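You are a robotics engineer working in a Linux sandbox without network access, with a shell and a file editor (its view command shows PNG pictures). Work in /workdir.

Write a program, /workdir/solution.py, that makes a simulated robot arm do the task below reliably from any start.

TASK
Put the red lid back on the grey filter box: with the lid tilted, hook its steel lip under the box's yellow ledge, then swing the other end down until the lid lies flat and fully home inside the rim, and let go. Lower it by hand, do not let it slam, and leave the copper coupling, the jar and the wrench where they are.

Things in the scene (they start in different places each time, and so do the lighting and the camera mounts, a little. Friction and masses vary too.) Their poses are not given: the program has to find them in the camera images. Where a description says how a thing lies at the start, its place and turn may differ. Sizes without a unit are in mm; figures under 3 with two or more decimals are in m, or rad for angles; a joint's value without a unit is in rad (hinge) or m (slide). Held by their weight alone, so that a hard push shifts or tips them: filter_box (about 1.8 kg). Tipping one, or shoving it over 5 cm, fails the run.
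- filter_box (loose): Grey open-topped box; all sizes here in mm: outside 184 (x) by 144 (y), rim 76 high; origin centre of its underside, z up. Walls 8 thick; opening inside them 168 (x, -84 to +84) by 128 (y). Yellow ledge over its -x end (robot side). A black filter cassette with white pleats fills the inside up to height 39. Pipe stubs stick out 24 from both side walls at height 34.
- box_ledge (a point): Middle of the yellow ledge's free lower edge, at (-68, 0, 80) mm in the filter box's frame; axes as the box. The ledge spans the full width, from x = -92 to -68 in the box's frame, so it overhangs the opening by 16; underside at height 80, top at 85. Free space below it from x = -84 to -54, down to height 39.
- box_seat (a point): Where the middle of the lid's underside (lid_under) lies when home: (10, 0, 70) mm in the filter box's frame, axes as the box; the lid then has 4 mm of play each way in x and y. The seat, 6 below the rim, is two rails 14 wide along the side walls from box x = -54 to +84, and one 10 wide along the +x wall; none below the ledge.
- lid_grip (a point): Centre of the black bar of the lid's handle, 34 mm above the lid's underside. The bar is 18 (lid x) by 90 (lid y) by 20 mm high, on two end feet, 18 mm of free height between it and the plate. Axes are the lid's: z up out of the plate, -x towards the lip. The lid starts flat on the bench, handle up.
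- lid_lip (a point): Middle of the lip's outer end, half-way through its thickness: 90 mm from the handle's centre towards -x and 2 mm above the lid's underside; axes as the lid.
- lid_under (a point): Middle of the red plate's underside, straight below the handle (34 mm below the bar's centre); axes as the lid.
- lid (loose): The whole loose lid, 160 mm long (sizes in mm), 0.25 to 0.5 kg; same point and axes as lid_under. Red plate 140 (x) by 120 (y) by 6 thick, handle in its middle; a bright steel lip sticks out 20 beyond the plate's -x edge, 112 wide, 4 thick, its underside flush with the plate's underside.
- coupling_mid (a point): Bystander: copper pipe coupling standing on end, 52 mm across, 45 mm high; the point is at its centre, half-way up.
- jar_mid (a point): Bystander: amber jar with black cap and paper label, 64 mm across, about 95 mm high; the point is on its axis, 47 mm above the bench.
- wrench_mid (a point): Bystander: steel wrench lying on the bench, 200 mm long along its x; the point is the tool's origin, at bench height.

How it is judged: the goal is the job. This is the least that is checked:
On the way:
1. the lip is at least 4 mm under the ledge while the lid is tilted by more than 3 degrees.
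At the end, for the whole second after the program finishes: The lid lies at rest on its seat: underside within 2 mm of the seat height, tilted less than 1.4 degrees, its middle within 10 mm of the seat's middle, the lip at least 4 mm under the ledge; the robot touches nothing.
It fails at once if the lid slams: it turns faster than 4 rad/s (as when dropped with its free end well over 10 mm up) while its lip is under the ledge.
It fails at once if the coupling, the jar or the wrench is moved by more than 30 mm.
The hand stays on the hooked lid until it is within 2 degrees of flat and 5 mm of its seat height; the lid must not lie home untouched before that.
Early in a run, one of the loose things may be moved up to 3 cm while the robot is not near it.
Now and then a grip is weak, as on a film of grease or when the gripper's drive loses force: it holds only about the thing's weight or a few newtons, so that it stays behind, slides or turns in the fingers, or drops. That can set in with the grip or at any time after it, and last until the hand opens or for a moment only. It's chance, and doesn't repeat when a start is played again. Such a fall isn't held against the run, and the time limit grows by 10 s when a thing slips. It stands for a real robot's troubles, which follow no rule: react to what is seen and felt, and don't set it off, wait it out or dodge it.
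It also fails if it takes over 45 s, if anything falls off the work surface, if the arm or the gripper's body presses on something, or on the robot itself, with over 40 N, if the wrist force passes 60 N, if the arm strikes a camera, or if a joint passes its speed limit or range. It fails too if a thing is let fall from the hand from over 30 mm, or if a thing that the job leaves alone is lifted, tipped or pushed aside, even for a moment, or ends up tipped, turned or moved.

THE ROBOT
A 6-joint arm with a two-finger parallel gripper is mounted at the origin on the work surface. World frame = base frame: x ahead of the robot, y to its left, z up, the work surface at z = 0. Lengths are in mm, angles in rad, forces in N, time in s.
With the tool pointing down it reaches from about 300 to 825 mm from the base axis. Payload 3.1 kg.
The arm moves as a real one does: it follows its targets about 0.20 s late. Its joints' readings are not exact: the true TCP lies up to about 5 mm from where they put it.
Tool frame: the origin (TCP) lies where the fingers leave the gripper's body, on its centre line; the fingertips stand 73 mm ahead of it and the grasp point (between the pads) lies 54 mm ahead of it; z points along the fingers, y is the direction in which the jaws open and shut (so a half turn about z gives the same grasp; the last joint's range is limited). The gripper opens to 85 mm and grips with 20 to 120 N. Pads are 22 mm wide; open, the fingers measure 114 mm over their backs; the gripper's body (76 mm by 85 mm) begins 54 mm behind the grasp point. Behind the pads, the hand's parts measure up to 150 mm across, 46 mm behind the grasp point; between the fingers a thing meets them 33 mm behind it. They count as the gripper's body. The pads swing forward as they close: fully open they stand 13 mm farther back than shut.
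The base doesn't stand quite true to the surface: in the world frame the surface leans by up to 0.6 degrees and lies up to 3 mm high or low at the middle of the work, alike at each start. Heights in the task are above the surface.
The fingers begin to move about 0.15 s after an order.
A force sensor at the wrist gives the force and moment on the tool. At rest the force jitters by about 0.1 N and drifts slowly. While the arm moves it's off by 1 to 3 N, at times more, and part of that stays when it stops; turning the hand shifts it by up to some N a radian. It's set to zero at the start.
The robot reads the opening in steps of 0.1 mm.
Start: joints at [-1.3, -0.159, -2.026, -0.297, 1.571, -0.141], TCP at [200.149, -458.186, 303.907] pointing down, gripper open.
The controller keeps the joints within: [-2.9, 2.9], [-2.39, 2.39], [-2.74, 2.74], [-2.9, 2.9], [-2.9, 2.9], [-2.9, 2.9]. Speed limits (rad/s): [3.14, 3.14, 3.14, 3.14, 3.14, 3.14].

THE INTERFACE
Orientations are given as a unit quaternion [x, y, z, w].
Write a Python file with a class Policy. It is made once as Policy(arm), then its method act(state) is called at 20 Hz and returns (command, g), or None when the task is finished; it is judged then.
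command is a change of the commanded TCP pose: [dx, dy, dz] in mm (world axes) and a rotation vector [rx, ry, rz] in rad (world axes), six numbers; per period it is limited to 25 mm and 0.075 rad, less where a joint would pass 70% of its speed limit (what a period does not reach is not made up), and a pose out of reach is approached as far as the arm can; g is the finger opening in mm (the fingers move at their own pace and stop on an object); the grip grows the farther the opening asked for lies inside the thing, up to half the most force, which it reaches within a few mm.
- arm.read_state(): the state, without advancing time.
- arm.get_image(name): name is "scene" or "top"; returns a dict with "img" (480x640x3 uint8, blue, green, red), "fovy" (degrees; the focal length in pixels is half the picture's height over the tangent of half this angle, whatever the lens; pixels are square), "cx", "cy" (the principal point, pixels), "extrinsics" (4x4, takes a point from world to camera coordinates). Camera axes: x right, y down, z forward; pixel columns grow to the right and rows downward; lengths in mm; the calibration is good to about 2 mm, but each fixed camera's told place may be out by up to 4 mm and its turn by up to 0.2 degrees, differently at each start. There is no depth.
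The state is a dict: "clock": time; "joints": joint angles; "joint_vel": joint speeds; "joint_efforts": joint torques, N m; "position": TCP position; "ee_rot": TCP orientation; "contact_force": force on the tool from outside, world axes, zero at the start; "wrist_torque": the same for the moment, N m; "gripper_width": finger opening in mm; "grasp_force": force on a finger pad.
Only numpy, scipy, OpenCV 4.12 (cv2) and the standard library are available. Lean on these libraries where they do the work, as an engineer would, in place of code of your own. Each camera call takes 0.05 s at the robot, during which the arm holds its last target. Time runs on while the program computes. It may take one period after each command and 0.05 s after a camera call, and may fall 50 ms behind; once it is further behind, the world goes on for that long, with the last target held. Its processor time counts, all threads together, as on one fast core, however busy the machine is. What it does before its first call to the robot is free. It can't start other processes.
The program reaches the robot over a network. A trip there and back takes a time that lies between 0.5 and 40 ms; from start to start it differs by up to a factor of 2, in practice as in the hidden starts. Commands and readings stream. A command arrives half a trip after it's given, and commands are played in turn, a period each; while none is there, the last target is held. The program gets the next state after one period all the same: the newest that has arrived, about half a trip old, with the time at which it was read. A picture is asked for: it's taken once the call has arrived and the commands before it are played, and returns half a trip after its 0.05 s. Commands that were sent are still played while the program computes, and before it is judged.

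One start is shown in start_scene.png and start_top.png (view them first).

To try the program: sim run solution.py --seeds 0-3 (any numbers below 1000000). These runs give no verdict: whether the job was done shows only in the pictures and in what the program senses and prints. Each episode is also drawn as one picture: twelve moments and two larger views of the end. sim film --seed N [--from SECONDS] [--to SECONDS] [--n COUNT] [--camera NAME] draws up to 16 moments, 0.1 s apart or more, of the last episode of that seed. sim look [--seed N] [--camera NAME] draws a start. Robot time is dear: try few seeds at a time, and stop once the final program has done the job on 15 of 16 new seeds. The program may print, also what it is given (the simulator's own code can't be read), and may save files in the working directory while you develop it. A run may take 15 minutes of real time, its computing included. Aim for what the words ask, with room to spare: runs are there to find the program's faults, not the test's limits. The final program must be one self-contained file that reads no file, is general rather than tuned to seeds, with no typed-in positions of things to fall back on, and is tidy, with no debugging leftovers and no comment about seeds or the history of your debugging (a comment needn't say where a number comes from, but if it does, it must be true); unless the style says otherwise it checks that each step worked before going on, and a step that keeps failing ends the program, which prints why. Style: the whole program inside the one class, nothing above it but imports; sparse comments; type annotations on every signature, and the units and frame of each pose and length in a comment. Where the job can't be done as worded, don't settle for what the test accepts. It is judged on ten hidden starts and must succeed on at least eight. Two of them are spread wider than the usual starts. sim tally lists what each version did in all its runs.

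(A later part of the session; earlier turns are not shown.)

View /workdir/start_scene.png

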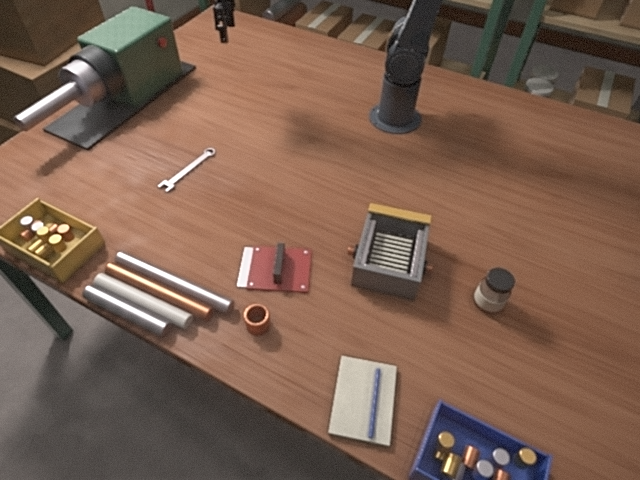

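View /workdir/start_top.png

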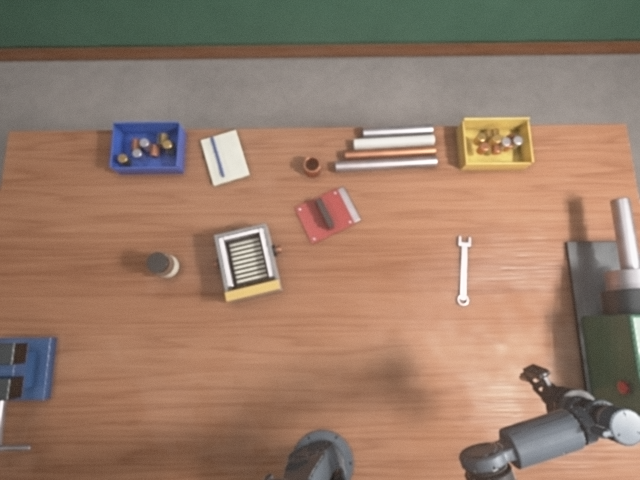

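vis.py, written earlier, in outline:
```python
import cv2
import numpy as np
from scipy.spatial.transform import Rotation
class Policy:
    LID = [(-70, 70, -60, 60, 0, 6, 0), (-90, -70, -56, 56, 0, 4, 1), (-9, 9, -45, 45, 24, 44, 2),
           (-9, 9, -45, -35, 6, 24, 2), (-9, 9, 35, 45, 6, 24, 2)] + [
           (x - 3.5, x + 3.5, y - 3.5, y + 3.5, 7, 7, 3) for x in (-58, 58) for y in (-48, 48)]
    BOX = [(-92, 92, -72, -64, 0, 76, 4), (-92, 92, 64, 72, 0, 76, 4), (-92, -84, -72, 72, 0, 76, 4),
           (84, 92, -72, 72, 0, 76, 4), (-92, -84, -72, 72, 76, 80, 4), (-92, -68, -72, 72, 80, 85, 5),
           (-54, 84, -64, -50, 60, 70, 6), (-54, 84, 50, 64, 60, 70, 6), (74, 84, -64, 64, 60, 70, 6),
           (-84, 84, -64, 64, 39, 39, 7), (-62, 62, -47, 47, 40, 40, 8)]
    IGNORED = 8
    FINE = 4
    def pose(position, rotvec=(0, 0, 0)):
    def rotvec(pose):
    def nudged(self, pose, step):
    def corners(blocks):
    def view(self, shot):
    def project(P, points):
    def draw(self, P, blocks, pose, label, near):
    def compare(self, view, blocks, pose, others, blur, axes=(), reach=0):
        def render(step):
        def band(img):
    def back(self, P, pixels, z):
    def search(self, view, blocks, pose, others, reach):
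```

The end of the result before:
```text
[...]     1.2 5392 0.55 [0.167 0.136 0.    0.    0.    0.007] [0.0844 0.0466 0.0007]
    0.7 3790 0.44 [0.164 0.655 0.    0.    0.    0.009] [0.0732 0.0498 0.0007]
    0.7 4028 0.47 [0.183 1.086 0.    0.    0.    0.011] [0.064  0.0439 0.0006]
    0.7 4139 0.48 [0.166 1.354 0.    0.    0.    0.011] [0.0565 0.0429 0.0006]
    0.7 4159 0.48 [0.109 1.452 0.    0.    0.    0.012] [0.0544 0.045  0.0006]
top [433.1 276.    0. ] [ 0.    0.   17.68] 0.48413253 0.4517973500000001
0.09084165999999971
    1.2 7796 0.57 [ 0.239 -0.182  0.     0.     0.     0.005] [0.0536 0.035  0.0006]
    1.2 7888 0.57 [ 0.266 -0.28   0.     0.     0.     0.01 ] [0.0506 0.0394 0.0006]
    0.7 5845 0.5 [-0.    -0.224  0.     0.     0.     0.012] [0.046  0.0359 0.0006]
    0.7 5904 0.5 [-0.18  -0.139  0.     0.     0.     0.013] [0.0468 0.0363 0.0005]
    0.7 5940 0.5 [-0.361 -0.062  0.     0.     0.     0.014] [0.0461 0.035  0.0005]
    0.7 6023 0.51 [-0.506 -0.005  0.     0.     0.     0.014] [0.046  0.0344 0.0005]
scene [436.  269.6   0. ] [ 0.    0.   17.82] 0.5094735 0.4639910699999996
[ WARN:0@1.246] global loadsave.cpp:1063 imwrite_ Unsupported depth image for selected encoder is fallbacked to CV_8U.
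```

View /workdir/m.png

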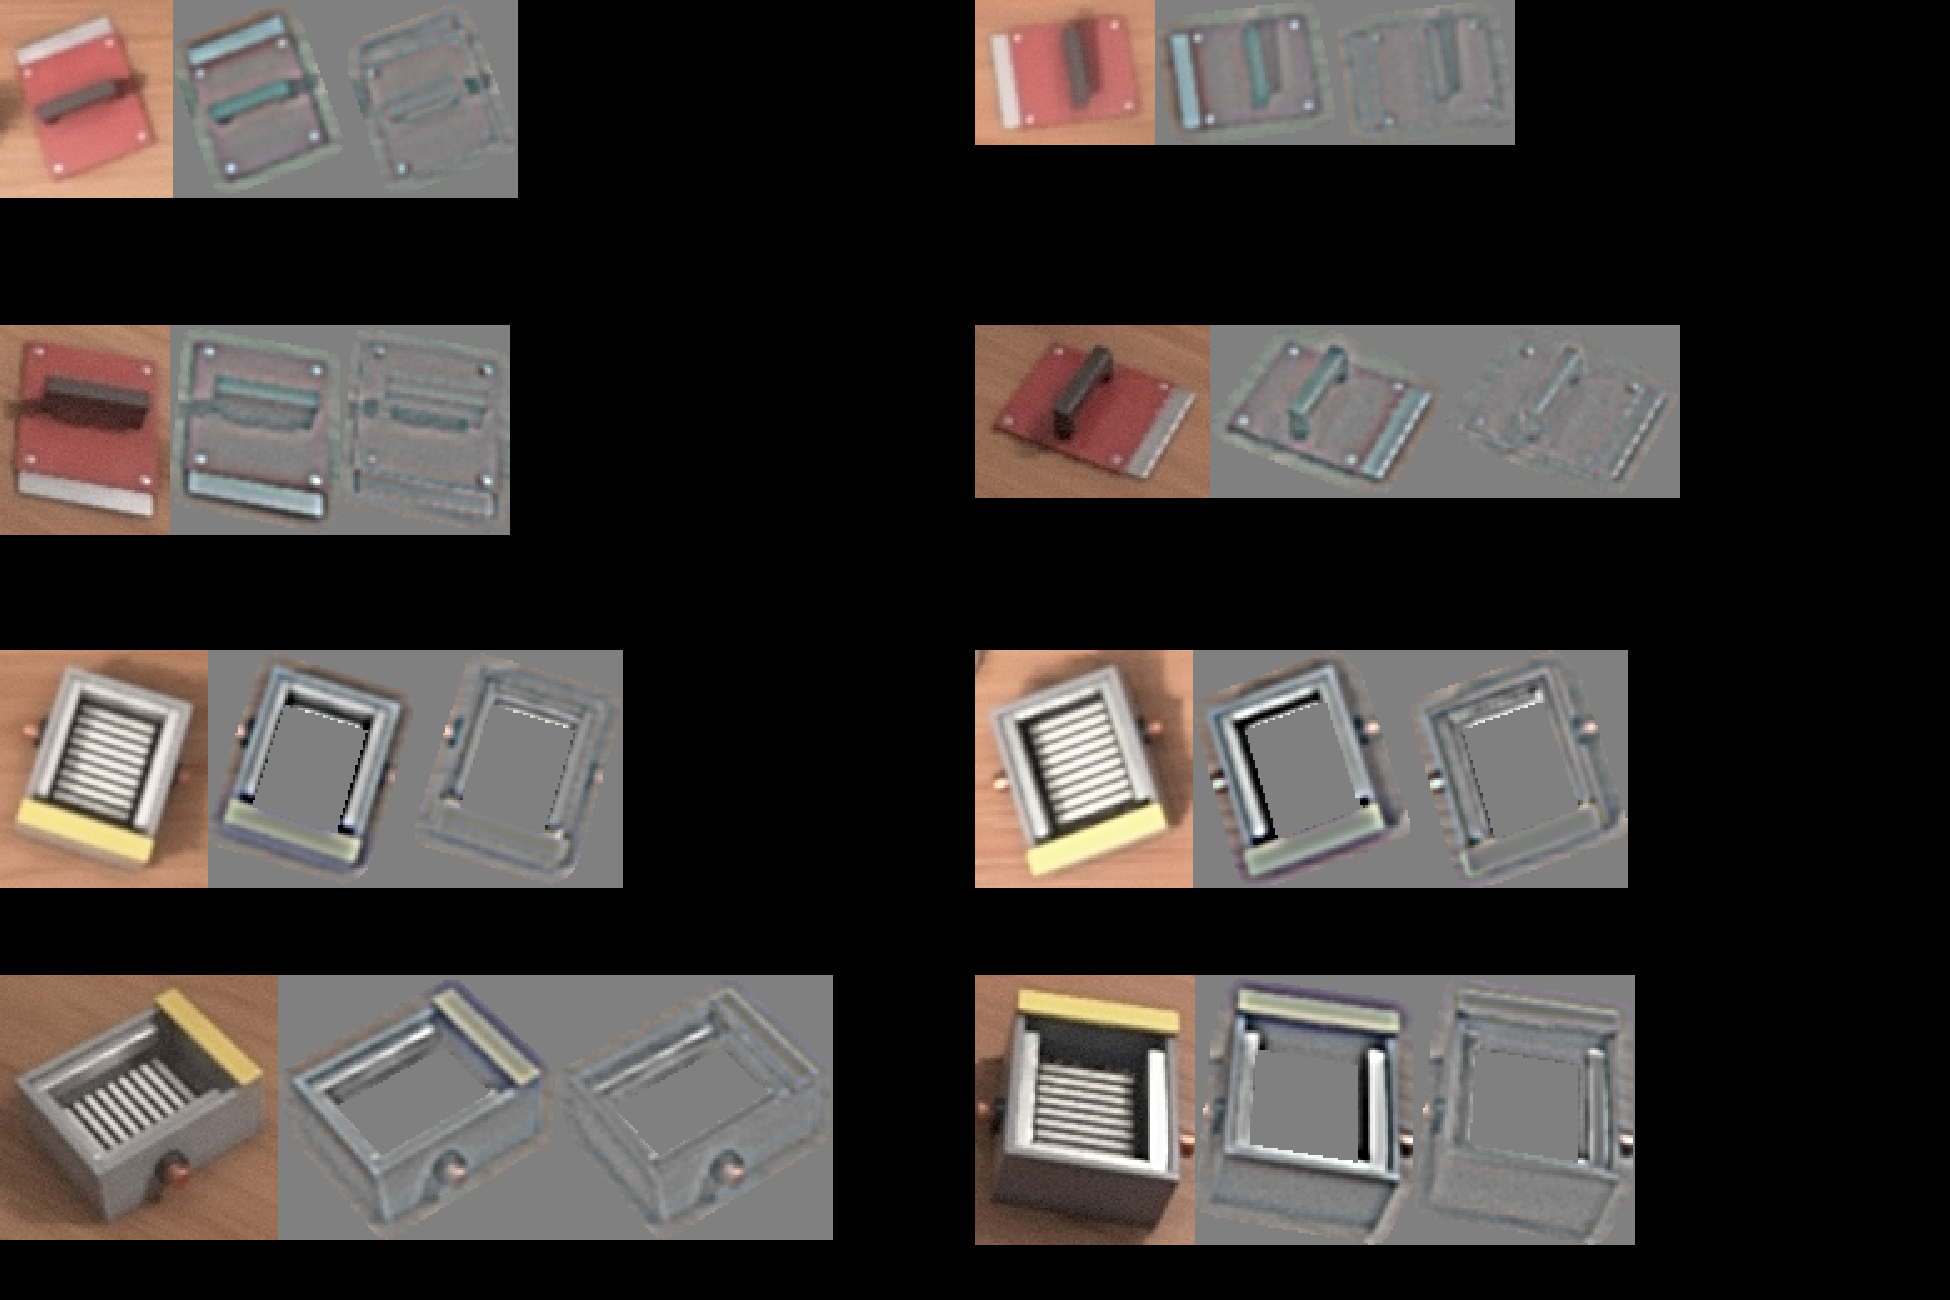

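```bash
cd /workdir; export OPENBLAS_NUM_THREADS=1; cat > t2.py <<'E'
import cv2,numpy as np,pickle,glob,time
from vis import Policy
cv2.setNumThreads(1)
p=Policy();p.IGNORED=11
q=dict(sx=58,sy=48,sr=3.5,sz=7,foot=35,rail=60,pitch=13.3,px=0,pw=3,py=42,pz=39,cz=37,lens=.8,stx=10,str=9,flr=17,fly=77,sup=-84)
def model(q):
    g=type('o',(),q)
    LID=[(-70,70,-60,60,0,6,0),(-90,-70,-56,56,0,4,1),(-9,9,-45,45,24,44,2),(-9,9,-45,-g.foot,6,24,2),(-9,9,g.foot,45,6,24,2)]+[(x-g.sr,x+g.sr,y-g.sr,y+g.sr,g.sz,g.sz,3) for x in(-g.sx,g.sx) for y in(-g.sy,g.sy)]
    BOX=[(-92,92,-72,-64,0,76,4),(-92,92,64,72,0,76,4),(-92,-84,-72,72,0,76,4),(84,92,-72,72,0,76,4),(-92,g.sup,-72,72,76,80,4),(-92,-68,-72,72,80,85,5),
     (-54,84,-64,-50,g.rail,70,6),(-54,84,50,64,g.rail,70,6),(74,84,-64,64,g.rail,70,6),(-84,84,-64,64,g.cz,g.cz,7)]+[(g.px+i*g.pitch-g.pw,g.px+i*g.pitch+g.pw,-g.py,g.py,g.pz,g.pz,8) for i in range(-4,5)]
    p.LENS=g.lens
    return LID,BOX
D=[]
for f,ps in zip(sorted(glob.glob('data/g*.pkl')),[dict(top=[(535.9,311.9,-159.8),(604.8,-144.1,-19.4)],scene=[(525.1,310.9,-159.8),(596.1,-146,-19.2)]),dict(top=[(582.3,-128.2,-84.5),(433.1,276,17.7)],scene=[(589.7,-135.2,-84),(436,269.6,17.8)])]):
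    d=pickle.load(open(f,'rb'))
    for n in ps:
        for k,(x,y,a) in enumerate(ps[n]): D.append([p.view(d[n][0]),k,p.pose((x,y,0),(0,0,np.radians(a))),n])
def score(q,ks):
    m=model(q);return sum(p.compare(v,m[k],X,(),.7)['gain'] for v,k,X,n in D if k in ks)
for it in range(3):
    for key,ks,s in [(k,(0,),s) for k,s in dict(sx=.5,sy=.5,sr=.5,sz=.5,foot=2).items()]+[(k,(1,),s) for k,s in dict(px=.7,pitch=.15,pw=.5,py=1,pz=.7,rail=2).items()]+[('lens',(0,1),.08)]:
        c=[q[key]+s*i for i in range(-3,4)]
        if key=='pz': q['cz']=30
        sc=[score({**q,key:x},ks) for x in c];q[key]=round(c[int(np.argmax(sc))],2)
    print(q)
    m=model(q)
    for e in D:
        e[2],g=p.refine([e[0]],m[e[1]],e[2],(20,20,0,0,0,.3),blurs=(.7,.7,.7));print(e[3],e[2][:2,3].round(1),np.degrees(p.rotvec(e[2])[2]).round(2),g)
for n in('top','scene'):
    for l in(.4,.5,.6,.7,.8,.9,1):
        m=model({**q,'lens':l});print(n,l,sum(p.compare(v,m[k],X,(),.7)['gain'] for v,k,X,nn in D if nn==n))
E
time python3 t2.py
```

```text
{'sx': 58.0, 'sy': 49.0, 'sr': 2.0, 'sz': 8.5, 'foot': 29, 'rail': 54, 'pitch': 13.15, 'px': 2.1, 'pw': 1.5, 'py': 45, 'pz': 39.0, 'cz': 30, 'lens': 0.56, 'stx': 10, 'str': 9, 'flr': 17, 'fly': 77, 'sup': -84}
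top [535.9 311.9] -159.77 0.57194644
top [ 605.5 -144.2] -19.52 0.52740777
scene [524.9 310.8] -159.86 0.52180266
scene [ 596.  -146.5] -19.33 0.39163458
top [ 582.4 -128.3] -84.5 0.55500233
top [433.4 276.4] 17.76 0.41949162
scene [ 589.7 -135.3] -84.02 0.53190273
scene [436.  269.5] 17.9 0.43047178
{'sx': 58.0, 'sy': 49.0, 'sr': 3.5, 'sz': 9.0, 'foot': 27, 'rail': 56, 'pitch': 13.15, 'px': 2.1, 'pw': 1.0, 'py': 48, 'pz': 39.0, 'cz': 30, 'lens': 0.56, 'stx': 10, 'str': 9, 'flr': 17, 'fly': 77, 'sup': -84}
top [535.8 312.1] -159.82 0.57943594
top [ 605.6 -144.4] -19.58 0.5451884
scene [525.  310.9] -159.87 0.52731204
scene [ 595.9 -146.6] -19.29 0.3997735
top [ 582.2 -128.1] -84.55 0.5570575
top [433.4 276.6] 17.8 0.42819262
scene [ 589.7 -135.2] -84.03 0.5289064
scene [436.  269.5] 17.9 0.43465236
{'sx': 58.0, 'sy': 49.5, 'sr': 3.5, 'sz': 9.0, 'foot': 27, 'rail': 54, 'pitch': 13.15, 'px': 2.1, 'pw': 1.0, 'py': 51, 'pz': 39.0, 'cz': 30, 'lens': 0.64, 'stx': 10, 'str': 9, 'flr': 17, 'fly': 77, 'sup': -84}
top [535.8 312.1] -159.85 0.59014386
top [ 605.6 -144.4] -19.59 0.5436619
scene [525.  310.9] -159.84 0.53380054
scene [ 595.9 -146.6] -19.37 0.4038188
top [ 582.4 -128.1] -84.59 0.564818
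top [433.4 276.6] 17.79 0.43431333
scene [ 589.7 -135.2] -84.02 0.5356928
scene [436.  269.4] 17.88 0.4393807
top 0.4 16975.129
top 0.5 17264.494
top 0.6 17414.389
top 0.7 17404.95
top 0.8 17251.127
top 0.9 16948.05
top 1 16491.484
scene 0.4 17215.305
scene 0.5 17376.988
scene 0.6 17395.758
scene 0.7 17263.52
scene 0.8 16991.342
scene 0.9 16591.314
scene 1 16072.96

real	0m7.559s
user	0m6.814s
sys	0m0.732s
```

```bash
cd /workdir; export OPENBLAS_NUM_THREADS=1; sed -i 's/pitch=13.3,px=0/pitch=13,px=10/; s/^for n in(.top.,.scene.):/def show(p):\n    u,s,e,im=p.dbg;a=np.zeros(im.shape)+128;b=a.copy();a[u]=128+2*s;b[u]=128+2*e\n    o=np.zeros((130,390,3));o[:im.shape[0],:im.shape[1]*3]=np.hstack([im,a,b])[:130,:390];return o\nr=[]\nfor v,k,X,n in D: p.compare(v,m[k],X,(),.7);r.append(show(p))\ncv2.imwrite("m.png",cv2.resize(np.hstack([np.vstack(r[:4]),np.vstack(r[4:])]).clip(0,255).astype(np.uint8),None,fx=2.5,fy=2.5,interpolation=0))\nfor n in ():/' t2.py; python3 t2.py
```

View /workdir/m.png

```text
{'sx': 58.0, 'sy': 49.0, 'sr': 2.0, 'sz': 8.5, 'foot': 29, 'rail': 58, 'pitch': 13.15, 'px': 9.3, 'pw': 3.0, 'py': 42, 'pz': 39.7, 'cz': 30, 'lens': 0.72, 'stx': 10, 'str': 9, 'flr': 17, 'fly': 77, 'sup': -84}
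top [535.8 312. ] -159.82 0.5951359
top [ 604.9 -144.6] -19.57 0.61213815
scene [525.1 311. ] -159.79 0.5286708
scene [ 595.7 -146.5] -19.27 0.5496893
top [ 582.4 -128.2] -84.52 0.5759719
top [432.8 276.6] 17.81 0.55091274
scene [ 589.8 -135.2] -84.05 0.54356444
scene [436.1 269.9] 18.07 0.58432174
{'sx': 58.0, 'sy': 49.0, 'sr': 2.5, 'sz': 8.5, 'foot': 27, 'rail': 64, 'pitch': 13.15, 'px': 9.3, 'pw': 3.0, 'py': 42, 'pz': 39.7, 'cz': 30, 'lens': 0.72, 'stx': 10, 'str': 9, 'flr': 17, 'fly': 77, 'sup': -84}
top [535.8 312.1] -159.81 0.5957141
top [ 605.  -144.5] -19.6 0.60298944
scene [525.1 310.9] -159.81 0.5377814
scene [ 595.6 -146.8] -19.24 0.5550094
top [ 582.3 -128.2] -84.53 0.57680374
top [432.6 276.8] 17.85 0.55300814
scene [ 589.7 -135.2] -84.07 0.5398467
scene [436. 270.] 18.08 0.5920001
{'sx': 58.0, 'sy': 49.0, 'sr': 2.5, 'sz': 8.5, 'foot': 27, 'rail': 66, 'pitch': 13.15, 'px': 9.3, 'pw': 3.0, 'py': 42, 'pz': 39.7, 'cz': 30, 'lens': 0.72, 'stx': 10, 'str': 9, 'flr': 17, 'fly': 77, 'sup': -84}
top [535.9 312.2] -159.81 0.59497714
top [ 605.1 -144.4] -19.63 0.60569906
scene [525.1 310.9] -159.86 0.5390571
scene [ 595.6 -146.8] -19.26 0.5616537
top [ 582.3 -128.2] -84.52 0.57551754
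top [432.5 276.9] 17.89 0.5546424
scene [ 589.7 -135.2] -84.07 0.54094076
scene [436.  270.1] 18.11 0.5940506
```

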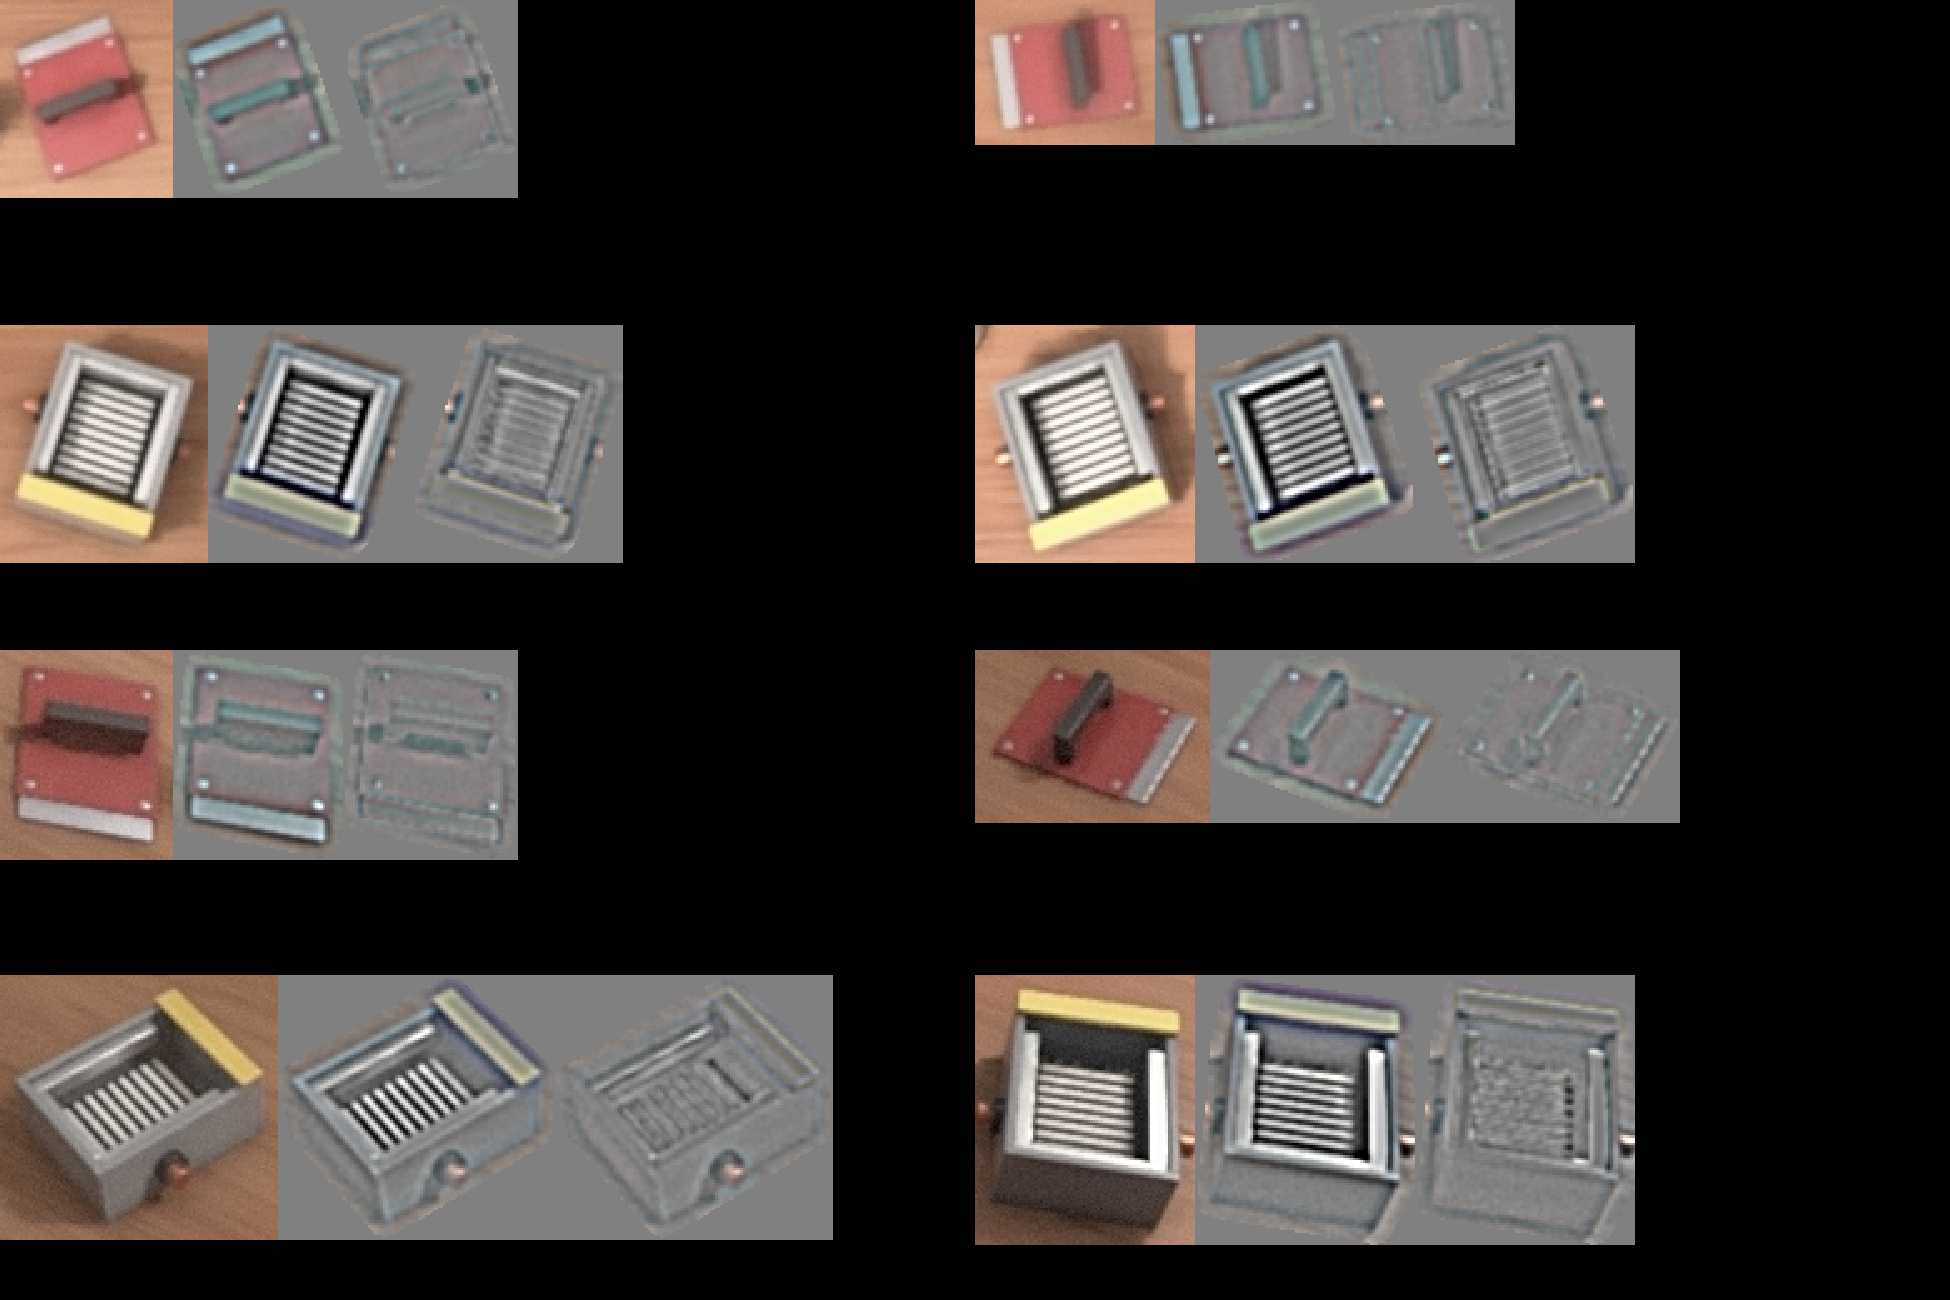

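```bash
cd /workdir; cat > solution.py <<'E'
from collections import deque
from typing import Any, Callable, Generator, Optional, Sequence

import cv2
import numpy as np
from scipy.spatial.transform import Rotation


class Policy:
    """Hooks the lid under the filter box's ledge and lowers it onto its seat.

    Lengths are in mm, angles in rad, forces in N. A pose is a 4x4 matrix, in the world frame unless noted.
    """

    class Fault(Exception):
        """A step did not work."""

    Steps = Generator[tuple, None, Any]

    # Blocks (x0, x1, y0, y1, z0, z1, material), mm in the lid's, the box's and the tool's own frame.
    LID = [(-70, 70, -60, 60, 0, 6, 0), (-90, -70, -56, 56, 0, 4, 1), (-9, 9, -45, 45, 24, 44, 2),
           (-9, 9, -45, -31, 6, 24, 2), (-9, 9, 31, 45, 6, 24, 2),
           *[(x - 3, x + 3, y - 3, y + 3, 8, 8, 3) for x in (-58, 58) for y in (-49, 49)]]
    BOX = [(-92, 92, -72, -64, 0, 76, 4), (-92, 92, 64, 72, 0, 76, 4), (-92, -84, -72, 72, 0, 80, 4),
           (84, 92, -72, 72, 0, 76, 4), (-92, -68, -72, 72, 80, 85, 5), (-54, 84, -64, -50, 64, 70, 6),
           (-54, 84, 50, 64, 64, 70, 6), (74, 84, -64, 64, 64, 70, 6), (-84, 84, -64, 64, 34, 34, 7),
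           *[(x - 3, x + 3, -42, 42, 39, 39, 8) for x in 9.5 + 13.1 * np.arange(-4, 5)]]
    HAND = [(-16, 16, -32, 32, 30, 76, 9), (-24, 24, -66, 66, -25, 36, 9), (-50, 50, -50, 50, -220, -10, 9)]
    IGNORED = 9  # material whose pixels are left out of a fit
    LENS_BLUR = 0.7  # pixels
    NOISE = 8.0  # grey levels
    ON_BENCH = (10, 10, 0, 0, 0, 0.2)  # freedom of a fit: mm along the world axes, rad about the thing's own

    GRASP_DEPTH = 54.0  # mm, tool z of the grasp point
    BAR_HEIGHT = 34.0  # mm, lid z of the bar's centre
    BAR_WIDTH = 18.0  # mm
    LIP_X = -90.0  # mm, lid x of the lip's end
    RAIL_END_X = -54.0  # mm, box x where the rails end
    LEDGE_X = -68.0  # mm, box x of the ledge's free edge
    SEAT_X, SEAT_Z = 10.0, 70.0  # mm, box frame
    CARRY_Z = 115.0  # mm, world z of the lid's underside that clears the box and the jar
    GAP = 3.0  # mm kept between lid and rails while hooking
    TILT = np.radians(22)
    OPEN = 60.0  # mm between the fingers
    PERIOD = 0.05  # s
    ATTEMPTS = 4

    def __init__(self, arm: Any) -> None:
        cv2.setNumThreads(1)
        self.arm = arm
        self.state: dict = {}
        self.wrenches: deque = deque(maxlen=4)
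        self.target = np.eye(4)  # commanded TCP pose
        self.fingers = self.OPEN
        self.holding = False
        self.camera_shift = {'top': np.zeros(3), 'scene': np.zeros(3)}  # mm, world; makes the cameras agree
        self.box: Optional[np.ndarray] = None  # pose as the cameras see it
        self.lid = np.eye(4)  # pose as the cameras see it
        self.grip = np.eye(4)  # lid pose in the tool frame
        self.offset = np.zeros(3)  # mm, world; where the cameras see the hand less where the joints put it
        self.steps = self.job()

    def act(self, state: dict) -> Optional[tuple]:
        self.state = state
        self.wrenches.append(np.r_[state['contact_force'], state['wrist_torque']])
        return next(self.steps, None)

    # The job

    def job(self) -> Steps:
        start = self.tcp()
        self.target = start
        for attempt in range(self.ATTEMPTS):
            try:
                if attempt:
                    yield from self.stand_clear(start)
                self.survey(dropped=attempt > 0)
                yield from self.pick()
                yield from self.present()
                yield from self.find_rails()
                yield from self.hook()
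                yield from self.lower()
                yield from self.let_go()
                self.check_home()
                print('The lid is home.')
                return
            except self.Fault as fault:
                print(f'Attempt {attempt + 1}, at {self.state["clock"]:.1f} s: {fault}.')
        print('Giving up: every attempt failed.')

    def pick(self) -> Steps:
        self.grip = self.choose_grip()
        self.offset = np.zeros(3)
        self.fingers = self.OPEN
        yield from self.move(self.tool_for(self.pose((0, 0, 110)) @ self.lid), 450, 1.4)
        yield from self.settle()
        self.track_lid()
        yield from self.move(self.tool_for(self.lid @ self.pose((0, 0, 35))), 250, 1.0)
        if not (yield from self.move(self.tool_for(self.lid), 100, 1.0, self.feel(15))):
            raise self.Fault('the fingers met something on the way to the handle')
        yield from self.settle()
        self.fingers = 0.0
        yield from self.wait(2.0, lambda: self.state['grasp_force'] > 20 or self.state['gripper_width'] < 10)
        yield from self.wait(0.2)
        if abs(self.state['gripper_width'] - self.BAR_WIDTH) > 3:
            raise self.Fault('the fingers did not close on the handle')
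        self.holding = True

    def present(self) -> Steps:
        """Carry the lid to the box and hold it tilted, lip down, over the rails."""
        lift = max(self.CARRY_Z - self.held()[2, 3], 30)
        yield from self.move(self.pose((0, 0, lift)) @ self.target, 220, 1.0)
        yield from self.move(self.tool_for(self.in_box(self.TILT, self.LIP_X, -38, self.CARRY_Z - 5)), 350, 1.3)
        yield from self.settle()
        self.track_both(reach=22, height_spread=2)

    def find_rails(self) -> Steps:
        """Touch the rails with the lip, which gives the height that one camera cannot."""
        yield from self.move(self.tool_for(self.in_box(self.TILT, self.LIP_X, -38, self.SEAT_Z + 12)), 100, 0.5)
        yield from self.settle()
        below = self.in_box(self.TILT, self.LIP_X, -38, self.SEAT_Z - 12)
        if (yield from self.move(self.tool_for(below), 10, 0.5, self.feel(3, 0.15), steady=True)):
            raise self.Fault('the lip did not find the rails')
        self.offset[2] += self.SEAT_Z - (self.held() @ (self.LIP_X, 0, 0, 1))[2]
        yield from self.move(self.tool_for(self.in_box(self.TILT, self.LIP_X, -38, self.SEAT_Z + self.GAP)), 60, 0.5)
        yield from self.settle()
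        self.track_both(reach=0, height_spread=0)

    def hook(self) -> Steps:
        z = self.SEAT_Z + self.GAP
        for lid_x in (self.LIP_X, -66):
            goal = self.in_box(self.TILT, lid_x, self.RAIL_END_X, z)
            if not (yield from self.move(self.tool_for(goal), 45, 0.5, self.feel(8))):
                raise self.Fault('the lid was blocked on its way under the ledge')

    def lower(self) -> Steps:
        z = self.SEAT_Z + self.GAP
        for tilt in (self.TILT / 2, np.radians(4)):
            if not (yield from self.move(self.tool_for(self.in_box(tilt, -65, self.RAIL_END_X, z)), 60, 0.35, self.feel(8))):
                raise self.Fault('the lid was blocked while it swung down')
        yield from self.settle()
        self.track_both(reach=0, height_spread=0)
        yield from self.move(self.tool_for(self.in_box(0, 0, self.SEAT_X - 1, z)), 30, 0.2, self.feel(8))
        if (yield from self.move(self.tool_for(self.in_box(0, 0, self.SEAT_X - 1, self.SEAT_Z - 6)), 6, 0.2, self.feel(10), steady=True)):
            raise self.Fault('the lid did not find its seat')
        print('seat', self.held()[2, 3])
        yield from self.wait(0.3)

    def let_go(self) -> Steps:
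        self.holding = False
        self.fingers = self.OPEN
        yield from self.wait(1.5, lambda: self.state['gripper_width'] > 40)
        yield from self.move(self.target @ self.pose((0, 0, -110)), 250, 1.0)
        yield from self.settle()

    def check_home(self) -> None:
        view = self.look('scene')
        self.lid, fit = self.refine([view], self.LID, self.in_box(0, 0, self.SEAT_X, self.SEAT_Z), (5, 5, 0, .05, .05, .05), [(self.BOX, self.box), self.hand()])

    def stand_clear(self, start: np.ndarray) -> Steps:
        yield from self.let_go()
        raise StopIteration

    # Poses

    @staticmethod
    def pose(position: Sequence[float], rotvec: Sequence[float] = (0, 0, 0)) -> np.ndarray:
        pose = np.eye(4)
        pose[:3, :3] = cv2.Rodrigues(np.array(rotvec, float))[0]
        pose[:3, 3] = position
        return pose

    @staticmethod
    def rotvec(pose: np.ndarray) -> np.ndarray:
        return Rotation.from_matrix(pose[:3, :3]).as_rotvec()

    @staticmethod
    def wrap(angle: float) -> float:
        return (angle + np.pi) % (2 * np.pi) - np.pi

    def nudged(self, pose: np.ndarray, step: np.ndarray) -> np.ndarray:
        """Shift by step[:3] (mm, world axes) and turn by step[3:] (rad, the pose's own axes)."""
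        return self.pose(step[:3]) @ pose @ self.pose((0, 0, 0), step[3:])

    def tcp(self) -> np.ndarray:
        return self.pose(self.state['position'], Rotation.from_quat(self.state['ee_rot']).as_rotvec())

    def held(self) -> np.ndarray:
        return self.pose(self.offset) @ self.tcp() @ self.grip

    def hand(self) -> tuple:
        return self.HAND, self.pose(self.offset) @ self.tcp()

    def tool_for(self, lid: np.ndarray) -> np.ndarray:
        return self.pose(-self.offset) @ lid @ np.linalg.inv(self.grip)

    def in_box(self, tilt: float, lid_x: float, box_x: float, box_z: float) -> np.ndarray:
        """The lid pose, free end raised by tilt, with (lid_x, 0, 0) of the lid at (box_x, 0, box_z) of the box."""
        return self.box @ self.pose((box_x, 0, box_z), (0, -tilt, 0)) @ self.pose((-lid_x, 0, 0))

    def polar(self, tool: np.ndarray) -> np.ndarray:
        """A TCP pose as azimuth, radius (mm), height (mm) and the last joint's approximate angle."""
        x, y, z = tool[:3, 3]
        azimuth = np.arctan2(y, x)
        yaw = np.arctan2(tool[1, 0] + tool[0, 1], tool[0, 0] - tool[1, 1])
        return np.array([azimuth, np.hypot(x, y), z, self.wrap(azimuth - yaw)])

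    def choose_grip(self) -> np.ndarray:
        """Of the two grips across the bar, the one that keeps the last joint in range with the least turning."""
        def cost(grip: np.ndarray) -> float:
            lids = self.lid, self.in_box(0, 0, self.SEAT_X, self.SEAT_Z)
            pick, place = (self.polar(lid @ np.linalg.inv(grip))[3] for lid in lids)
            return abs(pick - place) + 100 * max(0, abs(pick) - 2.6, abs(place) - 2.6)

        origin = (0, 0, self.GRASP_DEPTH + self.BAR_HEIGHT)
        return min((self.pose(origin, np.array([1, side, 0]) * np.pi / 2 ** 0.5) for side in (1, -1)), key=cost)

    # Motion

    def step(self, target: np.ndarray) -> Steps:
        command = np.r_[target[:3, 3] - self.target[:3, 3], self.rotvec(target @ np.linalg.inv(self.target))]
        self.target = target
        yield command, self.fingers
        if self.holding and self.state['gripper_width'] < self.BAR_WIDTH - 5:
            self.holding = False
            raise self.Fault('the lid slipped out of the fingers')

    def wait(self, seconds: float, until: Optional[Callable[[], bool]] = None) -> Steps:
        for _ in range(round(seconds / self.PERIOD)):
            yield from self.step(self.target)
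            if until and until():
                return

    def settle(self) -> Steps:
        yield from self.wait(0.2)
        yield from self.wait(1.0, lambda: np.abs(self.state['joint_vel']).max() < 0.008)
        self.target = self.tcp()

    def move(self, goal: np.ndarray, speed: float, turn_rate: float,
             stop: Optional[Callable[[], bool]] = None, steady: bool = False) -> Steps:
        """Take the TCP round the base to goal, at up to speed (mm/s) and turn_rate (rad/s); False if stopped."""
        def upright(polar: np.ndarray) -> np.ndarray:
            azimuth, radius, z, wrist = polar
            return self.pose((radius * np.cos(azimuth), radius * np.sin(azimuth), z), (0, 0, azimuth - wrist))

        a, b = self.polar(self.target), self.polar(goal)
        lean_a, lean_b = np.linalg.inv(upright(a)) @ self.target, np.linalg.inv(upright(b)) @ goal
        lean = self.rotvec(np.linalg.inv(lean_a) @ lean_b)
        azimuth, radius, z, wrist = b - a
        length = np.linalg.norm([azimuth * max(a[1], b[1]), radius, z])
        turn = np.hypot(max(abs(azimuth - wrist), 0.75 * abs(wrist)), np.linalg.norm(lean))
        cruise = max(length / speed, turn / turn_rate, self.PERIOD)
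        ramp = self.PERIOD if steady else min(0.5, cruise)
        speeds = np.convolve(np.ones(int(np.ceil(cruise / self.PERIOD))), np.ones(round(ramp / self.PERIOD)))
        for s in np.cumsum(speeds) / speeds.sum():
            yield from self.step(upright(a + s * (b - a)) @ lean_a @ self.pose((0, 0, 0), s * lean))
            if stop and stop():
                return False
        return True

    def feel(self, force: float, moment: float = np.inf) -> Callable[[], bool]:
        """A test for a change from the present load by more than force (N) or moment (N m)."""
        rest = np.mean(self.wrenches, 0)

        def touched() -> bool:
            change = self.wrenches[-1] - rest
            return np.linalg.norm(change[:3]) > force or np.linalg.norm(change[3:]) > moment
        return touched

    # Finding the things

    def look(self, camera: str) -> dict:
        shot = self.arm.get_image(camera)
        focal = shot['img'].shape[0] / 2 / np.tan(np.radians(shot['fovy']) / 2)
        intrinsics = np.array([[focal, 0, shot['cx']], [0, focal, shot['cy']], [0, 0, 1]])
        projection = intrinsics @ np.array(shot['extrinsics'])[:3] @ self.pose(-self.camera_shift[camera])
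        return {'img': shot['img'], 'P': projection}

    def patches(self, view: dict, colour: str, z: float) -> list:
        """Red or yellow patches within reach as (centre, length, width, yaw); mm, world, taken at height z."""
        smooth = cv2.GaussianBlur(view['img'], (0, 0), 1).astype(np.float32) / 255
        hue, saturation, _ = cv2.split(cv2.cvtColor(smooth, cv2.COLOR_BGR2HSV))
        hue = (hue - np.median(hue[160:340:4, 160:480:4]) + 180) % 360 - 180  # degrees from the bench's
        low, high = {'red': (-48, -11), 'yellow': (11, 50)}[colour]
        mask = ((hue > low) & (hue < high) & (saturation > 0.2)).astype(np.uint8)
        mask = cv2.morphologyEx(mask, cv2.MORPH_OPEN, np.ones((3, 3)))
        if colour == 'red':
            mask = cv2.morphologyEx(mask, cv2.MORPH_CLOSE, cv2.getStructuringElement(cv2.MORPH_ELLIPSE, (13, 13)))
        found = []
        for contour in cv2.findContours(mask, cv2.RETR_EXTERNAL, cv2.CHAIN_APPROX_SIMPLE)[0]:
            centre, (length, width), angle = cv2.minAreaRect(np.float32(self.on_plane(view, contour[:, 0], z)))
            if width > length:
                length, width, angle = width, length, angle + 90
            if 250 < np.hypot(*centre) < 900 and length > 70:
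                found.append((np.array(centre), length, width, np.radians(angle)))
        return found

    def best(self, views: list, blocks: list, poses: list, others: list, name: str) -> np.ndarray:
        if not poses:
            raise self.Fault(f'the {name} is not in view')
        return max(poses, key=lambda p: sum(self.compare(v, blocks, p, others, 2.0)['gain'] for v in views))

    def survey(self, dropped: bool) -> None:
        top, scene = self.look('top'), self.look('scene')
        boxes = [self.pose((*centre, 0), (0, 0, yaw + side * np.pi / 2)) @ self.pose((80, 0, 0))
                 for centre, length, width, yaw in self.patches(top, 'yellow', 85) if length < 170 and width < 45
                 for side in (1, -1)]
        box = self.best([top], self.BOX, boxes, [], 'box')
        from_top, _ = self.refine([top], self.BOX, box, self.ON_BENCH, [], reach=5)
        from_scene, _ = self.refine([scene], self.BOX, from_top, self.ON_BENCH, [], reach=10)
        gap = (from_scene - from_top)[:3, 3]
        self.camera_shift = {'top': 0.3 * gap, 'scene': -0.7 * gap}
        self.box = self.pose(-0.7 * gap) @ from_scene
        top['P'] = top['P'] @ self.pose(-0.3 * gap)
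        lids = [self.pose((*centre, 0), (0, 0, yaw + quarter * np.pi / 2))
                for centre, _, _, yaw in self.patches(top, 'red', 6) for quarter in range(4)]
        others = [(self.BOX, self.box)]
        self.lid, _ = self.refine([top], self.LID, self.best([top], self.LID, lids, others, 'lid'), self.ON_BENCH, others)

    def track_lid(self) -> None:
        self.lid, _ = self.refine([self.look('scene')], self.LID, self.lid, self.ON_BENCH, [(self.BOX, self.box), self.hand()], reach=20)

    def track_both(self, reach: int, height_spread: float) -> None:
        view, held = self.look('scene'), self.held()
        self.box, _ = self.refine([view], self.BOX, self.box, self.ON_BENCH, [(self.LID, held), self.hand()], reach)
        self.lid, _ = self.refine([view], self.LID, held, (5, 5, height_spread, .03, .005, .02), [(self.BOX, self.box), self.hand()], reach)
        self.grip[:3, :3] = self.tcp()[:3, :3].T @ self.lid[:3, :3]
        self.offset += (self.lid - self.held())[:3, 3]

    # Fitting block models to pictures

    @staticmethod
    def corners(blocks: list) -> np.ndarray:
        return np.array([(x, y, z, 1) for b in blocks for x in b[0:2] for y in b[2:4] for z in b[4:6]], float)

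    @staticmethod
    def project(matrix: np.ndarray, points: np.ndarray) -> np.ndarray:
        mapped = points @ matrix.T
        return mapped[..., :2] / mapped[..., 2:]

    def on_plane(self, view: dict, pixels: np.ndarray, z: float) -> np.ndarray:
        """World x and y (mm) of pixels that show points at height z."""
        plane = np.c_[view['P'][:, :2], view['P'][:, 2:] @ (z, 1)]
        return self.project(np.linalg.inv(plane), np.c_[pixels, np.ones(len(pixels))])

    def draw(self, projection: np.ndarray, blocks: list, label: np.ndarray, nearness: np.ndarray) -> None:
        """Z-buffer the blocks into label (1 + 3 * material + axis of the face) and nearness (1 / depth)."""
        rays = np.linalg.inv(projection[:, :3])
        eye = -rays @ projection[:, 3]
        for block, pixels in zip(blocks, self.project(projection, self.corners(blocks)).reshape(-1, 2, 2, 2, 2)):
            for axis in range(3) if block[5] > block[4] else (2,):
                side = int(eye[axis] > block[2 * axis + 1])
                quad = pixels.take(side, axis).reshape(4, 2)[[0, 1, 3, 2]]
                u0, v0 = np.maximum(quad.min(0), 0).astype(int)
                u1, v1 = np.minimum(quad.max(0) + 2, label.shape[::-1]).astype(int)
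                if u1 <= u0 or v1 <= v0 or not (side or eye[axis] < block[2 * axis]):
                    continue
                inside = np.zeros((v1 - v0, u1 - u0), np.uint8)
                cv2.fillConvexPoly(inside, np.rint((quad - (u0, v0)) * 16).astype(np.int32), 1, shift=4)
                a, b, c = (rays[axis] / (block[2 * axis + side] - eye[axis])).astype(np.float32)
                face = a * np.arange(u0, u1, dtype=np.float32) + (b * np.arange(v0, v1, dtype=np.float32) + c)[:, None]
                front = inside.view(bool) & (face > nearness[v0:v1, u0:u1])
                np.copyto(nearness[v0:v1, u0:u1], face, where=front)
                np.copyto(label[v0:v1, u0:u1], 1 + 3 * block[6] + axis, where=front)

    def compare(self, view: dict, blocks: list, pose: np.ndarray, others: list, blur: float,
                axes: Sequence[int] = (), reach: int = 0) -> dict:
        """Compare the band-passed picture with a drawing whose face colours are fitted to it.

        Gives the contrast present and explained, the best shift within reach (pixels),
        and the normal equations for the given axes of a nudge.
        """
        outline = self.project(view['P'] @ pose, self.corners(blocks))
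        margin, fine = int(4 + 2 * blur), 4 if blur < 1 else 2
        origin = np.floor(outline.min(0)).astype(int) - margin
        w, h = (np.ceil(outline.max(0)).astype(int) + margin + 1 - origin).tolist()
        zoom = np.diag([fine, fine, 1.0])
        zoom[:2, 2] = fine * (0.5 - origin) - 0.5
        backdrop = np.zeros((h * fine, w * fine), np.uint8), np.zeros((h * fine, w * fine), np.float32)
        for other, place in others:
            self.draw(zoom @ view['P'] @ place, other, *backdrop)

        def render(step: np.ndarray) -> np.ndarray:
            label, nearness = backdrop[0].copy(), backdrop[1].copy()
            self.draw(zoom @ view['P'] @ self.nudged(pose, step), blocks, label, nearness)
            return label

        count = 3 * self.IGNORED + 4
        cell = np.arange(h * fine)[:, None] // fine * w + np.arange(w * fine) // fine
        cover = np.bincount((cell * count + render(np.zeros(6))).ravel(), minlength=h * w * count)
        cover = cover.reshape(h, w, count).astype(np.float32) / fine ** 2
        faces = 1 + np.flatnonzero(cover[..., 1:-3].sum((0, 1)) > 3)
        used = np.zeros((h, w), np.uint8)
        hull = cv2.convexHull(np.rint(outline - origin).astype(np.int32))
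        cv2.polylines(cv2.fillConvexPoly(used, hull, 1), [hull], True, 1, 2 * margin)
        used = (used > 0) & (cover[..., -3:].sum(2) == 0)
        if not len(faces) or not used.any():
            raise self.Fault('the hand hides what it needs to see')
        mask = used.astype(np.float32)[..., None]
        sigmas = blur, 2 * blur + 1.5
        sums = [cv2.GaussianBlur(mask, (0, 0), s)[used][:, None] for s in sigmas]

        def band(img: np.ndarray) -> np.ndarray:
            img = img.reshape(h, w, -1) * mask
            sharp, soft = (cv2.GaussianBlur(img, (0, 0), s).reshape(h, w, -1)[used] / n for s, n in zip(sigmas, sums))
            return sharp - soft

        basis = band(cv2.GaussianBlur(cover[..., faces], (0, 0), self.LENS_BLUR))
        ridge = 0.02 * np.eye(len(faces), dtype=np.float32)
        centre = origin + (np.array([w, h]) - 1) / 2
        patch = cv2.getRectSubPix(view['img'], (w + 2 * reach, h + 2 * reach), centre.tolist()).astype(np.float32)
        u = v = 0
        if reach:
            edges = np.subtract(*(cv2.GaussianBlur(patch, (0, 0), s) for s in sigmas))
            edges /= (self.NOISE ** 2 + (edges ** 2).sum(2, keepdims=True)) ** 0.25
            modes = np.zeros((len(faces), h, w), np.float32)
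            modes[:, used] = np.linalg.inv(np.linalg.cholesky(basis.T @ basis + 10 * ridge)) @ basis.T
            u, v = cv2.minMaxLoc(sum(cv2.matchTemplate(e, m, cv2.TM_CCORR) ** 2
                                     for e in cv2.split(edges) for m in modes))[3]
        seen = band(patch[v:v + h, u:u + w]) / self.NOISE
        weight = np.ones((len(seen), 1), np.float32)
        for _ in range(4):
            weighted = basis * weight
            solver = np.linalg.inv(weighted.T @ weighted + ridge) @ weighted.T
            colours = solver @ (seen * weight)
            error = seen - basis @ colours
            weight = (1 + (error ** 2).sum(1, keepdims=True)) ** -0.5
        palette = np.zeros((256, 1, 3), np.float32)
        palette[faces, 0] = colours
        slope = np.zeros((6, seen.size), np.float32)
        for axis in axes:
            step = np.eye(6)[axis] * (blur + 0.5) * (1 if axis < 3 else 0.02)
            ahead, behind = (cv2.resize(cv2.LUT(cv2.merge([render(s)] * 3), palette), (w, h),
                                        interpolation=cv2.INTER_AREA) for s in (step, -step))
            change = band(cv2.GaussianBlur(ahead - behind, (0, 0), self.LENS_BLUR)) * weight / float(2 * step[axis])
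            slope[axis] = (change - weighted @ (solver @ change)).ravel()
        contrast = np.log1p((seen ** 2).sum(1)).sum()
        return {'contrast': contrast, 'gain': contrast + 2 * np.log(weight).sum(), 'shift': np.array([u, v]) - reach,
                'normal': slope @ slope.T, 'pull': slope @ (error * weight).ravel()}

    def refine(self, views: list, blocks: list, pose: np.ndarray, spread: Sequence[float], others: list,
               reach: int = 0) -> tuple:
        """Fit a pose, held to the given one by spread; also gives the share of the contrast that it explains."""
        if reach:
            shift = self.compare(views[0], blocks, pose, others, 1.2, reach=reach)['shift']
            middle = pose @ self.corners(blocks).mean(0)
            moved = self.on_plane(views[0], [self.project(views[0]['P'], middle) + shift], middle[2])[0]
            pose = self.pose((*(moved - middle[:2]), 0)) @ pose
        axes = np.flatnonzero(spread)
        prior = np.diag(30 / np.array(spread, float)[axes] ** 2)
        step = np.zeros(6)
        for blur, rounds in ((1.2, 5), (0.7, 3)):
            for _ in range(rounds):
                terms = [self.compare(view, blocks, self.nudged(pose, step), others, blur, axes) for view in views]
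                total = {key: sum(term[key] for term in terms) for key in terms[0]}
                change = np.linalg.solve(total['normal'][np.ix_(axes, axes)] / 1.4 + prior,
                                         total['pull'][axes] - prior @ step[axes])
                step[axes] += change
                if np.abs(change * np.where(axes < 3, 1, 70)).max() < 0.5 * blur:
                    break
        return self.nudged(pose, step), total['gain'] / total['contrast']
E
cat > wrap.py <<'E'

import pickle as _pk, time as _t, os as _os
_Base=Policy
class Policy(_Base):
    EXTRA=False
    def __init__(s,arm):
        s.log={'st':[],'shots':[],'fits':[],'ph':[]};s.ph=None
        class A:
            def get_image(_,n):
                r=arm.get_image(n);s.log['shots'].append((s.state['clock'],n,r,s.state));return r
        super().__init__(A())
    def phase(s):
        g=s.steps;n=[]
        while g is not None: n.append(g.gi_code.co_name);g=g.gi_yieldfrom
        return n[1] if len(n)>1 else ''
    def refine(s,views,blocks,pose,spread,others,reach=0):
        t=_t.process_time();r=super().refine(views,blocks,pose,spread,others,reach)
        nm='LID' if blocks is s.LID else 'BOX'
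        d=np.linalg.inv(pose)@r[0]
        rel=(np.linalg.inv(s.box)@r[0]) if s.box is not None and nm=='LID' else r[0]
        print(f"  {s.state['clock']:.1f} {nm} fit {r[1]:.2f} d={(r[0]-pose)[:3,3].round(1)} {np.degrees(s.rotvec(d)).round(1)} at {rel[:3,3].round(1)} {np.degrees(s.rotvec(rel)).round(1)} {_t.process_time()-t:.2f}s")
        s.log['fits'].append((s.state['clock'],nm,views,pose,spread,others,reach,r))
        return r
    def act(s,st):
        try: r=super().act(st)
        except BaseException:
            import traceback;print(traceback.format_exc());r=None
        p=s.phase()
        if p!=s.ph: s.ph=p;s.log['ph'].append((st['clock'],p))
        s.log['st'].append((st,s.target.copy(),s.held()))
        if r is None or st['clock']>54:
            print(' '.join(f'{p}@{t:.1f}' for t,p in s.log['ph']),'off',s.offset.round(1))
            k=len([f for f in _os.listdir('data') if f[0]=='r']);fn=f'data/r{k:03d}_{_os.getpid()}.pkl'
            _pk.dump(s.log,open(fn,'wb'));print(fn);return None
        return r
E
cat > plot.py <<'E'
import pickle,sys,numpy as np,cv2,glob
L=pickle.load(open(glob.glob(f'data/r{int(sys.argv[1]):03d}*')[0],'rb'))
t0,t1=map(float,sys.argv[2:4]);k=int(sys.argv[4]) if len(sys.argv)>4 else 1
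np.set_printoptions(suppress=True,linewidth=200)
for s,T,H in L['st'][::k]:
    if t0<=s['clock']<=t1: print(f"{s['clock']:.2f} z{s['position'][2]:.1f} e",(T[:3,3]-s['position']).round(1),'F',s['contact_force'].round(1),'M',s['wrist_torque'].round(2),f"w{s['gripper_width']:.1f} g{s['grasp_force']:.0f} v{np.abs(s['joint_vel']).max():.3f}")
E
cat solution.py wrap.py > dev.py; sim run dev.py --seeds 0
```

```text
seed 0: ran (19.57 s, 0.47 s of it while the program computed)
  peaks (forces smoothed over 0.04 s; joint_speed as a share of its limit): {'wrist_N': 7.15, 'joint_speed': 0.33}
  printed:
      0.0 BOX fit 0.61 d=[-2.9  1.1  0. ] [ 0.   0.  -0.3] at [ 605.1 -144.6    0. ] [  0.    0.  -19.6] 0.08s
      0.0 BOX fit 0.56 d=[-9.9 -2.   0. ] [0.  0.  0.3] at [ 595.2 -146.6    0. ] [  0.    0.  -19.4] 0.08s
      0.0 LID fit 0.59 d=[-1.  -1.4  0. ] [0.  0.  0.2] at [-216.8  407.9    0. ] [  -0.    -0.  -140.4] 0.03s
      3.6 LID fit 0.50 d=[ 8.5 14.8  0. ] [0. 0. 0.] at [-213.7  424.7    0. ] [  -0.    -0.  -140.4] 0.05s
      11.1 BOX fit 0.42 d=[0.2 0.3 0. ] [0.  0.  0.2] at [ 602.3 -144.9    0. ] [  0.    0.  -19.1] 0.11s
      11.1 LID fit 0.46 d=[-8.9  7.7 -0. ] [ 0.   0.  -0.2] at [ 34.8   2.5 144. ] [ -0.  -22.   -0.5] 0.12s
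      14.9 BOX fit 0.30 d=[ 0.3 -0.4  0. ] [ 0.  0. -0.] at [ 602.7 -145.2    0. ] [  0.    0.  -19.2] 0.07s
      14.9 LID fit 0.27 d=[0.3 1.9 0. ] [ 0.8  0.1 -0.1] at [ 44.3   0.9 105.2] [  0.9 -21.8  -0. ] 0.05s
    Attempt 1, at 16.6 s: the lid was blocked on its way under the ledge.
    Traceback (most recent call last):
      File "/workdir/dev.py", line 162, in stand_clear
        raise StopIteration
    StopIteration
    
    The above exception was the direct cause of the following exception:
    
    Traceback (most recent call last):
      File "/workdir/dev.py", line 486, in act
        try: r=super().act(st)
               ~~~~~~~~~~~^^^^
      File "/workdir/dev.py", line 66, in act
        return next(self.steps, None)
      File "/workdir/dev.py", line 76, in job
        yield from self.stand_clear(start)
    RuntimeError: generator raised StopIteration
    
    pick@0.0 present@6.1 find_rails@11.1 hook@14.9 stand_clear@16.6 @18.3 off [-8.6  9.6  1.2]
    data/r000_4643.pkl
seed 0 drawn, picture: /workdir/pics/film_3_0.png
1 run
```

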